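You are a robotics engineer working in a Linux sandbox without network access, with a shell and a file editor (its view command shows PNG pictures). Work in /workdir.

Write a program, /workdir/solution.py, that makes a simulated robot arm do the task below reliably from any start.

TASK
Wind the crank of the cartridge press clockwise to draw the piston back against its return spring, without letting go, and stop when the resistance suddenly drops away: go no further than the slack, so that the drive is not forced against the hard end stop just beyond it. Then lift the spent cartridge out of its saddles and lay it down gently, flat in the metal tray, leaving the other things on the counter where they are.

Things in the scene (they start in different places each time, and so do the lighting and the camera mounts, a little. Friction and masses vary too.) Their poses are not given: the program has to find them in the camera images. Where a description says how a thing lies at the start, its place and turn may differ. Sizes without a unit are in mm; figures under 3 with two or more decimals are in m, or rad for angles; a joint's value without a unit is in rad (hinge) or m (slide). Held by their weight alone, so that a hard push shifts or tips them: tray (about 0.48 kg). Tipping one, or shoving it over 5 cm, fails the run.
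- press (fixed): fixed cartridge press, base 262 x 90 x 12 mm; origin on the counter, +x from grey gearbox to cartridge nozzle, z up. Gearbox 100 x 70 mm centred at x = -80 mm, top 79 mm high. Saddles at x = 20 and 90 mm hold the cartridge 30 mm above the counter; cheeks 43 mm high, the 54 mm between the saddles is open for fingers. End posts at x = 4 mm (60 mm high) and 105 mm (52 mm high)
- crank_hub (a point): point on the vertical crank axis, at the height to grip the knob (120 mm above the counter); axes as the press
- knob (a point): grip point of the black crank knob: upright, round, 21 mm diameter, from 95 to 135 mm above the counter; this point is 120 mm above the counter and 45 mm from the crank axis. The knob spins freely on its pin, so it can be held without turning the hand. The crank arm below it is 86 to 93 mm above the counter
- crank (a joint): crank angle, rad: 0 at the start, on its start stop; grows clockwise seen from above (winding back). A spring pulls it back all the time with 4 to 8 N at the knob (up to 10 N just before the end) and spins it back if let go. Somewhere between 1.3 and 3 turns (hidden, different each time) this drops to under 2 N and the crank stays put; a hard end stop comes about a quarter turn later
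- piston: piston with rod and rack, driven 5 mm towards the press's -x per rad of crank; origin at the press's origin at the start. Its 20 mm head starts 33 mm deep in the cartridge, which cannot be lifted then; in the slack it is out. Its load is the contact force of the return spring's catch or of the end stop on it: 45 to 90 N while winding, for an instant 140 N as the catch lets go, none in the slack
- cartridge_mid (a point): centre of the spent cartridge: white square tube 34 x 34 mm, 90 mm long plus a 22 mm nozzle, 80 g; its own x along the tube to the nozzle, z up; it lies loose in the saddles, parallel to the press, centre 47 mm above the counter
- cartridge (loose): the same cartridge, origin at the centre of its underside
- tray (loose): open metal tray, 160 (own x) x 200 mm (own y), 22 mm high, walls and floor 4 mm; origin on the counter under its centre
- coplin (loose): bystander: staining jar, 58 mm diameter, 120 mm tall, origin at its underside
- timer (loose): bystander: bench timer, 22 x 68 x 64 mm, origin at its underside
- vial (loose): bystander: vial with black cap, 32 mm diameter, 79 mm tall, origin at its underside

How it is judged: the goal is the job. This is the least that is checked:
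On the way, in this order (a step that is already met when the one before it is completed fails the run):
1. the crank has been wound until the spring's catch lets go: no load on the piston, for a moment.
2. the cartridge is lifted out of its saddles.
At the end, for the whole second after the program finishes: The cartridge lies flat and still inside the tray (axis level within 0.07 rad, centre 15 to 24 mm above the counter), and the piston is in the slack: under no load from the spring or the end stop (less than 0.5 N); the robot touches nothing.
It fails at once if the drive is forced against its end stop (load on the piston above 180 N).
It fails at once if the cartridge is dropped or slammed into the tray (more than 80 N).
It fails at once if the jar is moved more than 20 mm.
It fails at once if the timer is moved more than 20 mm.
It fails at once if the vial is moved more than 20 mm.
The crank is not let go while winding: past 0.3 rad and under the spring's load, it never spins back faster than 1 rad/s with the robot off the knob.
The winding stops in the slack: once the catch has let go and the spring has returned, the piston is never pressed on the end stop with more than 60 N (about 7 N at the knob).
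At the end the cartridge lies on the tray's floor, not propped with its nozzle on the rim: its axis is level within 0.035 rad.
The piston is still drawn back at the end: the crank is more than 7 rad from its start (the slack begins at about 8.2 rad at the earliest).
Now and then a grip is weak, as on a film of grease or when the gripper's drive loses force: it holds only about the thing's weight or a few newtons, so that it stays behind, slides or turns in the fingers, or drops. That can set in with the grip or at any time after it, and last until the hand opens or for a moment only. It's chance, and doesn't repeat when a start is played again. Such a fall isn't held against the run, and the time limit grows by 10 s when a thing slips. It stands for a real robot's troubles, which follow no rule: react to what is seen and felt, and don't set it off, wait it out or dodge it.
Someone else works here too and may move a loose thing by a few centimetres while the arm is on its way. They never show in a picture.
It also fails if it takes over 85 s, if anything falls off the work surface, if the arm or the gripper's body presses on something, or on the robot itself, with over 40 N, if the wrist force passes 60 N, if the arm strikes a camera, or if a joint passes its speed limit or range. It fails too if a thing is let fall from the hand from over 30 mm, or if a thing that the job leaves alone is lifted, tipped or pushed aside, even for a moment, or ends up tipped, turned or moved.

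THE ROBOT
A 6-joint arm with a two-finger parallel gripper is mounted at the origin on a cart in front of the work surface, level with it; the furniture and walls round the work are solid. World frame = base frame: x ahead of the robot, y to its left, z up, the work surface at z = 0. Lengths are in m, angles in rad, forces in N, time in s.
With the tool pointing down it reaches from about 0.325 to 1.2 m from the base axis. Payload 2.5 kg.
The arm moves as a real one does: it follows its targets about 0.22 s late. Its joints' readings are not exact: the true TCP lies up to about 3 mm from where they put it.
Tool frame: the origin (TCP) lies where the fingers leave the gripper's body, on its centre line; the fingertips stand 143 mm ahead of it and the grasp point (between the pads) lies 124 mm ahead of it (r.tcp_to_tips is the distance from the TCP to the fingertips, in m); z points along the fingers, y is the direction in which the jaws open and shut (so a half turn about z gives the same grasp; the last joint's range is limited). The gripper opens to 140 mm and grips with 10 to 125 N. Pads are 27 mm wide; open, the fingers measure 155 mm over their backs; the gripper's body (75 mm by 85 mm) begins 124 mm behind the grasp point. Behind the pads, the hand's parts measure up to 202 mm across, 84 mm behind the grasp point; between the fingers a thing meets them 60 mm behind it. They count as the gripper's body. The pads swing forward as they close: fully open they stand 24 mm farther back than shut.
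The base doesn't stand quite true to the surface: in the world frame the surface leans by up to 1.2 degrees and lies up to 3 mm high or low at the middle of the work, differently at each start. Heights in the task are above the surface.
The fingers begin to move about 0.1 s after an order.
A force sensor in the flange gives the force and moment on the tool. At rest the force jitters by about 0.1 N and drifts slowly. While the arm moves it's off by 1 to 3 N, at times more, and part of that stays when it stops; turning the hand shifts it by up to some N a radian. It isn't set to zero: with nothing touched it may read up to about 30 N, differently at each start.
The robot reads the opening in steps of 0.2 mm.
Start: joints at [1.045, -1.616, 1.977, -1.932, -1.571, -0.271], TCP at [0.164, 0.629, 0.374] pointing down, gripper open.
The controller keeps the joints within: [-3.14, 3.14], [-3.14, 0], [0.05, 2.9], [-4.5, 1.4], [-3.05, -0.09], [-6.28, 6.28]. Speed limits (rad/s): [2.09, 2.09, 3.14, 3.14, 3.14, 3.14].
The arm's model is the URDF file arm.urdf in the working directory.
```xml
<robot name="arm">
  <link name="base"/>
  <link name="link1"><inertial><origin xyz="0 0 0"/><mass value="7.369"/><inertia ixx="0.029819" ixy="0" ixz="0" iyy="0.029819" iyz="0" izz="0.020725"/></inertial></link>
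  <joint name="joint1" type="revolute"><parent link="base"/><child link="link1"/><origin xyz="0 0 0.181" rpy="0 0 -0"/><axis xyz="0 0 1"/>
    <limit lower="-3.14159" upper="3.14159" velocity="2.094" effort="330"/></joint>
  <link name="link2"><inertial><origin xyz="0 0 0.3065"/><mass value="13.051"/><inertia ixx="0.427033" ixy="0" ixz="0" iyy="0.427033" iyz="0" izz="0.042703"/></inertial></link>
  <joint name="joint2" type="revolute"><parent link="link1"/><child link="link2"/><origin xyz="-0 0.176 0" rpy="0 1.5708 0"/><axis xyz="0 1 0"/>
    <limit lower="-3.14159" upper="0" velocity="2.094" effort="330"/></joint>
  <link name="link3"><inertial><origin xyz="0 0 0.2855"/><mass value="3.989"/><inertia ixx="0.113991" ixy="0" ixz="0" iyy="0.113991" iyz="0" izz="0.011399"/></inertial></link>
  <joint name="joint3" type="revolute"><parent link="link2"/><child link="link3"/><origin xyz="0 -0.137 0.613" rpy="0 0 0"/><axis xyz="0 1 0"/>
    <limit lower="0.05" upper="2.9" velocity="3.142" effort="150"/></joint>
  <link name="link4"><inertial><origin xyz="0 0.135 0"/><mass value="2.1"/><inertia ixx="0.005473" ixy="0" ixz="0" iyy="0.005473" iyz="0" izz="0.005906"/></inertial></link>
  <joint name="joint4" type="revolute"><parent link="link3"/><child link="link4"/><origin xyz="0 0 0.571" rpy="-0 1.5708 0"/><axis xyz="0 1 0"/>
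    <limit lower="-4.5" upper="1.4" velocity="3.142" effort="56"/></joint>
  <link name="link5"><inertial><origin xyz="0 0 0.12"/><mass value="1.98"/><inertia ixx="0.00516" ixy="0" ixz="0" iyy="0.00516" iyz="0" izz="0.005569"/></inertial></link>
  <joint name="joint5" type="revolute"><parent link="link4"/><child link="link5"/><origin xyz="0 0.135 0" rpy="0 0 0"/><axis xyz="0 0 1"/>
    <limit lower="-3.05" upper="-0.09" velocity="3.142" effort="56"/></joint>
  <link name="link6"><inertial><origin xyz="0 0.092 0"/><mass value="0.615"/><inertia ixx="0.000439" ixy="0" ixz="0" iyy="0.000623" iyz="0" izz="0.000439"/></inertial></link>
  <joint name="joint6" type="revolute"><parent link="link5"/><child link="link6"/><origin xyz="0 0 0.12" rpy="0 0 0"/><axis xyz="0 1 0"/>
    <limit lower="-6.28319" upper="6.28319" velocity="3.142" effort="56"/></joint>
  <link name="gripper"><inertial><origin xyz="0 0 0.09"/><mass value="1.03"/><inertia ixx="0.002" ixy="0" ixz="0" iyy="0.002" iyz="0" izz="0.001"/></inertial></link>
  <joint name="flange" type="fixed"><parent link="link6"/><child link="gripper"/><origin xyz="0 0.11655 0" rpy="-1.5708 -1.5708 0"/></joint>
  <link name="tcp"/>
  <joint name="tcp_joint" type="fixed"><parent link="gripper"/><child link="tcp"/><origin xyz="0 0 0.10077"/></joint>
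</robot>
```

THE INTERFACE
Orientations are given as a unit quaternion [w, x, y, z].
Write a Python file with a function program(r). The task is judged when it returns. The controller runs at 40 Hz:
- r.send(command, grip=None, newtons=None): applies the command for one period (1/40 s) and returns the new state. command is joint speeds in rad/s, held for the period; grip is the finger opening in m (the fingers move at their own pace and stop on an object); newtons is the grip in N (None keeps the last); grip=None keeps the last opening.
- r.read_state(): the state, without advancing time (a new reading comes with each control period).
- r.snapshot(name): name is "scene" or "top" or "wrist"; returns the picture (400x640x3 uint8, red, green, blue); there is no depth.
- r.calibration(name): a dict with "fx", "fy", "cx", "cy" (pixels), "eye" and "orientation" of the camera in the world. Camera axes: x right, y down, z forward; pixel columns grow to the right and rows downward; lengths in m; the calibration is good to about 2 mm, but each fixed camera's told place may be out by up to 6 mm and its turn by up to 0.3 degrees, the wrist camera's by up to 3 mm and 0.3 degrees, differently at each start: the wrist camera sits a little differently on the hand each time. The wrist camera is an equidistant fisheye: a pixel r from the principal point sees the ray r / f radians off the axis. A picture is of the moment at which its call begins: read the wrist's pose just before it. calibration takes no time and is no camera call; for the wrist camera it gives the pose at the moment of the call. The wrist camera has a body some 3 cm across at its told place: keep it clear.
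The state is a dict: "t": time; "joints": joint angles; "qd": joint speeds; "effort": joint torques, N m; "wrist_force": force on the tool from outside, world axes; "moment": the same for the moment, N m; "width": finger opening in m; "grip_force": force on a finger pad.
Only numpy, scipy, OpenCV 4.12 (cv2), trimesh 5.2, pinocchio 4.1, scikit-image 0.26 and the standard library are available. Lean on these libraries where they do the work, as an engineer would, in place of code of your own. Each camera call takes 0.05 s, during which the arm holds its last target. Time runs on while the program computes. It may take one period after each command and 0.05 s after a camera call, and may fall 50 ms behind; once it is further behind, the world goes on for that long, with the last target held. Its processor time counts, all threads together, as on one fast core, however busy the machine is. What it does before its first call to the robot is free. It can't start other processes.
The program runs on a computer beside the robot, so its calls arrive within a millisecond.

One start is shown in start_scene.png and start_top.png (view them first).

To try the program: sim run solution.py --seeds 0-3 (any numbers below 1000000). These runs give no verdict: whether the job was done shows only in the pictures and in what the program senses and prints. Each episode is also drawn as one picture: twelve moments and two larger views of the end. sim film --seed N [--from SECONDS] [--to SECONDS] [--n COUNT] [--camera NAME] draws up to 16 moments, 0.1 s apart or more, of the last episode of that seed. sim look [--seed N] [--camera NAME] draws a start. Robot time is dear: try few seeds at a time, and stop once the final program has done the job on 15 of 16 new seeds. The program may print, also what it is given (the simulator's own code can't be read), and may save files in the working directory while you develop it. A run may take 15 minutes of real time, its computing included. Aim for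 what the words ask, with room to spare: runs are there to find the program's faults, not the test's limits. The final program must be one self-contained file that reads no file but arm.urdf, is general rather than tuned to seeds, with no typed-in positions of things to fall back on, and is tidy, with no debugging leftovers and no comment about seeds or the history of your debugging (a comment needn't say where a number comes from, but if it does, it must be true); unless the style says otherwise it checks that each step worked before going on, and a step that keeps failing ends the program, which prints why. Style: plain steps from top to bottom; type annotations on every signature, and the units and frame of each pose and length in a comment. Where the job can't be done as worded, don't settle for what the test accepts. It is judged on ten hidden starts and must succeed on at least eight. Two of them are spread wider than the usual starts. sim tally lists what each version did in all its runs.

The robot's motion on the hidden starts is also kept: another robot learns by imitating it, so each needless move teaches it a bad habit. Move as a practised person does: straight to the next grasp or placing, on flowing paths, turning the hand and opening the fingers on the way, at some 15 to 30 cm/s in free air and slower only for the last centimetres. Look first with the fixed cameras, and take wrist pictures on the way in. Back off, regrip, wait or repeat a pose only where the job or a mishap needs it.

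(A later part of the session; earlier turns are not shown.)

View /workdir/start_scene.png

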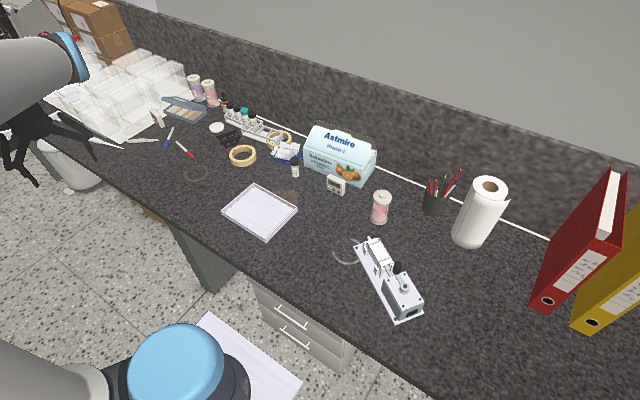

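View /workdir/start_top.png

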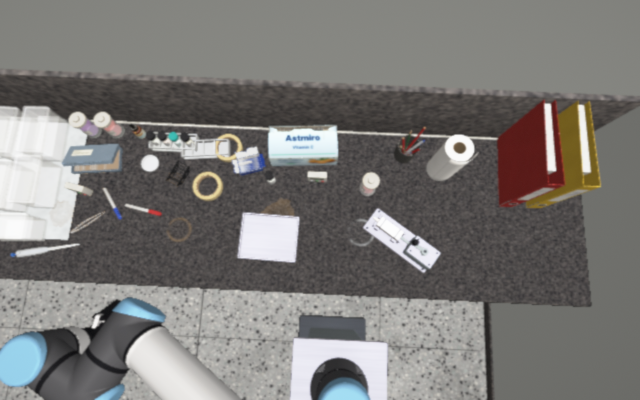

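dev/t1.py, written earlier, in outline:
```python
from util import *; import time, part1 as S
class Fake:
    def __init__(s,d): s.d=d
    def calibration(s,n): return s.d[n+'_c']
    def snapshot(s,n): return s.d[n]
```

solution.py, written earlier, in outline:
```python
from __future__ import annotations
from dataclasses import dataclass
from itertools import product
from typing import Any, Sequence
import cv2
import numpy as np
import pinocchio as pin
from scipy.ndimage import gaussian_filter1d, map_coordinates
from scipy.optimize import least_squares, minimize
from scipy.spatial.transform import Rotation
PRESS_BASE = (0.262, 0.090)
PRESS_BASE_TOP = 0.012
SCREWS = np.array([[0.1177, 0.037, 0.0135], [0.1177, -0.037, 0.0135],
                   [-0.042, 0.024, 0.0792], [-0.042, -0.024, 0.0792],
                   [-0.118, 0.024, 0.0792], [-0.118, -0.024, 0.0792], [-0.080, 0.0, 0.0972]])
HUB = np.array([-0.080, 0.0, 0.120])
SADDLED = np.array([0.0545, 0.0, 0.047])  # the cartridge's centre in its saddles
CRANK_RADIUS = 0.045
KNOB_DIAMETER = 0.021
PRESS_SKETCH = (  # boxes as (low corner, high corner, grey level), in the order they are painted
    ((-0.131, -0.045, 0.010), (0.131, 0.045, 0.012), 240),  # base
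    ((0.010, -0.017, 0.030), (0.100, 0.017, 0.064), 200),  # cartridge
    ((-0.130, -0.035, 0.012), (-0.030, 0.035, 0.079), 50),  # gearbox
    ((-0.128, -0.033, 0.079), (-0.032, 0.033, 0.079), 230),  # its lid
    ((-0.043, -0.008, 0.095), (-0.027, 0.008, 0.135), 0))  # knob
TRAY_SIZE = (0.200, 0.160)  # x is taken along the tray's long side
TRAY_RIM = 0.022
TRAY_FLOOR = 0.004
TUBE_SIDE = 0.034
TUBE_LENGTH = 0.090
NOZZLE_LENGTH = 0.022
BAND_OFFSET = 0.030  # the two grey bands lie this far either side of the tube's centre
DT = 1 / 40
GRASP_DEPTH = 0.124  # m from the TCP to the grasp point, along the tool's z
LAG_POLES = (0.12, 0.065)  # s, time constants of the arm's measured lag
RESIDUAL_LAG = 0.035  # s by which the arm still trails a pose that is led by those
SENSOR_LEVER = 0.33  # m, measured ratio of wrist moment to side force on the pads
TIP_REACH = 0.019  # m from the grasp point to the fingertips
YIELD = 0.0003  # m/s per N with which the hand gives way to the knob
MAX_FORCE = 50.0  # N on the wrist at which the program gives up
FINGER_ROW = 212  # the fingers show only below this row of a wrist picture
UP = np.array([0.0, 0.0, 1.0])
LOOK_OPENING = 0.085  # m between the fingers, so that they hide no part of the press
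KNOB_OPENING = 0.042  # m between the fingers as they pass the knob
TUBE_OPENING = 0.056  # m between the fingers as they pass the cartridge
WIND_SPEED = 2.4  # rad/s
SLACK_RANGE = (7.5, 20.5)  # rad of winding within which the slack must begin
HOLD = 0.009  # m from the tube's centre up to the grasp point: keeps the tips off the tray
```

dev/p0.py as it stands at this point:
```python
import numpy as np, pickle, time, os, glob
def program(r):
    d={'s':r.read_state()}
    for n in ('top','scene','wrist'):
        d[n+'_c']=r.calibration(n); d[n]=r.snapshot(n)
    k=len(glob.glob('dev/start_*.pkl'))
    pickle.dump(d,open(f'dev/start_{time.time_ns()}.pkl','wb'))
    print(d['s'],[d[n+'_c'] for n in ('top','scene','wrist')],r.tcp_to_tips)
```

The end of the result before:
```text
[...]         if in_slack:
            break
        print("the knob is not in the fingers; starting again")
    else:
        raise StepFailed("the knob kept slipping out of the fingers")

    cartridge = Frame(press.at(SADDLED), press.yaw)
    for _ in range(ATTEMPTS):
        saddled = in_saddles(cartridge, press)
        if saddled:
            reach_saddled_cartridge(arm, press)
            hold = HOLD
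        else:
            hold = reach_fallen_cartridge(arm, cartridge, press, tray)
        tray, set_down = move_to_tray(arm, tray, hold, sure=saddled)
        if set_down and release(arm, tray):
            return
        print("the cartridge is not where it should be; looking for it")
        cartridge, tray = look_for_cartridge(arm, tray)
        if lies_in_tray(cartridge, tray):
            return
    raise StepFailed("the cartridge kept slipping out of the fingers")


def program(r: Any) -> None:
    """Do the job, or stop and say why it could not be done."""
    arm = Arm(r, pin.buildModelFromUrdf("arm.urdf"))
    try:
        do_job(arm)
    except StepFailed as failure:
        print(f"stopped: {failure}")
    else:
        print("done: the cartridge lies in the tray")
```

```bash
cd /workdir/dev; python - <<'E'
import glob,pickle,numpy as np
P=[]
for f in sorted(glob.glob('log_*.pkl'))[2:]:
    log,_=pickle.load(open(f,'rb')); z=log[0]['wrist_force'][2]
    for l in log:
        if l['t']>4: break
        p=l['wrist_force'][2]-z; z+=.2*p; P.append(p)
print(len(P),np.std(P),np.max(np.abs(P)))
E
cd ..; sim run solution.py --seeds 100-107 | grep -v drawn; sim run solution.py --seeds 108-115 | grep -v drawn
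```

```text
3180 0.7734995763187053 2.912979876911624
seed 100: ran (18.17 s, 0.12 s of it while the program computed)
  peaks (forces smoothed over 0.04 s; joint_speed as a share of its limit): {'wrist_N': 12.46, 'joint_speed': 0.3}
  printed:
    in the slack at 8.8 rad: the resistance fell from 8.8 to 0.0 N
    done: the cartridge lies in the tray
seed 101: ran (20.43 s, 0.63 s of it while the program computed)
  peaks (forces smoothed over 0.04 s; joint_speed as a share of its limit): {'wrist_N': 15.52, 'joint_speed': 0.25}
  printed:
    in the slack at 15.6 rad: the resistance fell from 9.5 to 0.9 N
    done: the cartridge lies in the tray
seed 102: ran (18.57 s, 0.14 s of it while the program computed)
  peaks (forces smoothed over 0.04 s; joint_speed as a share of its limit): {'wrist_N': 13.55, 'joint_speed': 0.37}; upsets: ['tray was moved 26 mm at 13.9 s']
  printed:
    in the slack at 11.8 rad: the resistance fell from 8.9 to 0.5 N
    done: the cartridge lies in the tray
seed 103: ran (18.3 s, 0.12 s of it while the program computed)
  peaks (forces smoothed over 0.04 s; joint_speed as a share of its limit): {'wrist_N': 19.66, 'joint_speed': 0.32}; upsets: ['tray was moved 18 mm at 13.5 s']
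  printed:
    in the slack at 10.0 rad: the resistance fell from 9.2 to 0.4 N
    done: the cartridge lies in the tray
seed 104: ran (19.85 s, 0.1 s of it while the program computed)
  peaks (forces smoothed over 0.04 s; joint_speed as a share of its limit): {'wrist_N': 14.72, 'joint_speed': 0.31}
  printed:
    in the slack at 14.8 rad: the resistance fell from 9.8 to 0.0 N
    done: the cartridge lies in the tray
seed 105: ran (19.3 s, 0.1 s of it while the program computed)
  peaks (forces smoothed over 0.04 s; joint_speed as a share of its limit): {'wrist_N': 25.97, 'joint_speed': 0.27}; upsets: ['tray was moved 29 mm at 14.8 s']
  printed:
    in the slack at 14.6 rad: the resistance fell from 9.9 to 0.1 N
    done: the cartridge lies in the tray
seed 106: ran (16.23 s, 0.11 s of it while the program computed)
  peaks (forces smoothed over 0.04 s; joint_speed as a share of its limit): {'wrist_N': 15.49, 'joint_speed': 0.44}
  printed:
    in the slack at 8.9 rad: the resistance fell from 8.7 to 0.9 N
    done: the cartridge lies in the tray
seed 107: ran (17.96 s, 0.08 s of it while the program computed)
  peaks (forces smoothed over 0.04 s; joint_speed as a share of its limit): {'wrist_N': 14.9, 'joint_speed': 0.27}
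  printed:
    in the slack at 13.7 rad: the resistance fell from 9.5 to 0.3 N
    done: the cartridge lies in the tray
8 run
seed 108: ran (21.03 s, 0.16 s of it while the program computed)
  peaks (forces smoothed over 0.04 s; joint_speed as a share of its limit): {'wrist_N': 15.65, 'joint_speed': 0.33}; upsets: ['tray was moved 27 mm at 16.4 s']
  printed:
    in the slack at 16.1 rad: the resistance fell from 9.9 to 0.4 N
    done: the cartridge lies in the tray
seed 109: ran (18.95 s, 0.12 s of it while the program computed)
  peaks (forces smoothed over 0.04 s; joint_speed as a share of its limit): {'wrist_N': 28.33, 'joint_speed': 0.32}
  printed:
    in the slack at 12.6 rad: the resistance fell from 9.1 to 0.1 N
    done: the cartridge lies in the tray
seed 110: ran (20.98 s, 0.11 s of it while the program computed)
  peaks (forces smoothed over 0.04 s; joint_speed as a share of its limit): {'wrist_N': 20.55, 'joint_speed': 0.28}
  printed:
    in the slack at 16.1 rad: the resistance fell from 10.1 to 0.6 N
    done: the cartridge lies in the tray
seed 111: ran (18.26 s, 0.13 s of it while the program computed)
  peaks (forces smoothed over 0.04 s; joint_speed as a share of its limit): {'wrist_N': 19.57, 'joint_speed': 0.4}
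  printed:
    in the slack at 10.9 rad: the resistance fell from 9.4 to -0.1 N
    done: the cartridge lies in the tray
seed 112: ran (20.81 s, 0.11 s of it while the program computed)
  peaks (forces smoothed over 0.04 s; joint_speed as a share of its limit): {'wrist_N': 25.98, 'joint_speed': 0.28}
  printed:
    in the slack at 17.5 rad: the resistance fell from 10.6 to -0.2 N
    done: the cartridge lies in the tray
seed 113: ran (19.26 s, 0.11 s of it while the program computed)
  peaks (forces smoothed over 0.04 s; joint_speed as a share of its limit): {'wrist_N': 18.3, 'joint_speed': 0.31}
  printed:
    in the slack at 14.1 rad: the resistance fell from 9.5 to 0.2 N
    done: the cartridge lies in the tray
seed 114: ran (19.38 s, 0.11 s of it while the program computed)
  peaks (forces smoothed over 0.04 s; joint_speed as a share of its limit): {'wrist_N': 17.45, 'joint_speed': 0.34}
  printed:
    in the slack at 12.5 rad: the resistance fell from 9.1 to -0.1 N
    done: the cartridge lies in the tray
seed 115: ran (20.41 s, 0.11 s of it while the program computed)
  peaks (forces smoothed over 0.04 s; joint_speed as a share of its limit): {'wrist_N': 16.32, 'joint_speed': 0.32}
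  printed:
    in the slack at 18.4 rad: the resistance fell from 9.9 to 0.7 N
    done: the cartridge lies in the tray
8 run
```

```bash
cd /workdir; python - <<'E'
import cv2,glob,numpy as np
I=[]
for s in range(100,116):
    im=cv2.imread(sorted(glob.glob(f'pics/film_*_{s}.png'))[-1]); c=np.hstack([im[740:1000,190:410],im[800:1060,720:1080]]); cv2.putText(c,str(s),(4,16),0,.6,(0,255,255),2); I.append(c)
while len(I)%3: I.append(I[0]*0)
cv2.imwrite('dev/m.png',np.vstack([np.hstack(I[i:i+3]) for i in range(0,len(I),3)]))
E
sim run dev/p0.py --seeds 100-101 >/dev/null; cd dev; python - <<'E'
from t1 import Fake; import sys,glob,pickle,numpy as np; sys.path.insert(0,'..'); import solution as S
mp=S.match_press
def m(v,f): x=mp(v,f); print(round(x[1],2),end=' '); return x
S.match_press=m
for f in sorted(glob.glob('start_*.pkl'))[-2:]: print(S.survey(Fake(pickle.load(open(f,'rb')))))
E
ls ../pics | grep _101
```

View /workdir/dev/m.png

```text
0.96 0.89 0.82 0.6 (Frame(origin=array([ 0.61570321, -0.1709679 ,  0.        ]), yaw=np.float64(1.3448145199496513), lean=(0.0, 0.0)), Frame(origin=array([0.40693752, 0.30693752, 0.        ]), yaw=1.6057029118347832, lean=(0.0, 0.0)))
0.81 0.85 0.72 0.5 0.49 0.52 0.56 0.6 0.84 0.73 0.82 0.76 0.62 0.7 0.58 0.78 (Frame(origin=array([ 0.69262383, -0.00692448,  0.        ]), yaw=np.float64(1.6528904538692175), lean=(0.0, 0.0)), Frame(origin=array([0.48693752, 0.28693752, 0.        ]), yaw=1.6057029118347832, lean=(0.0, 0.0)))
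film_46_101.png
```

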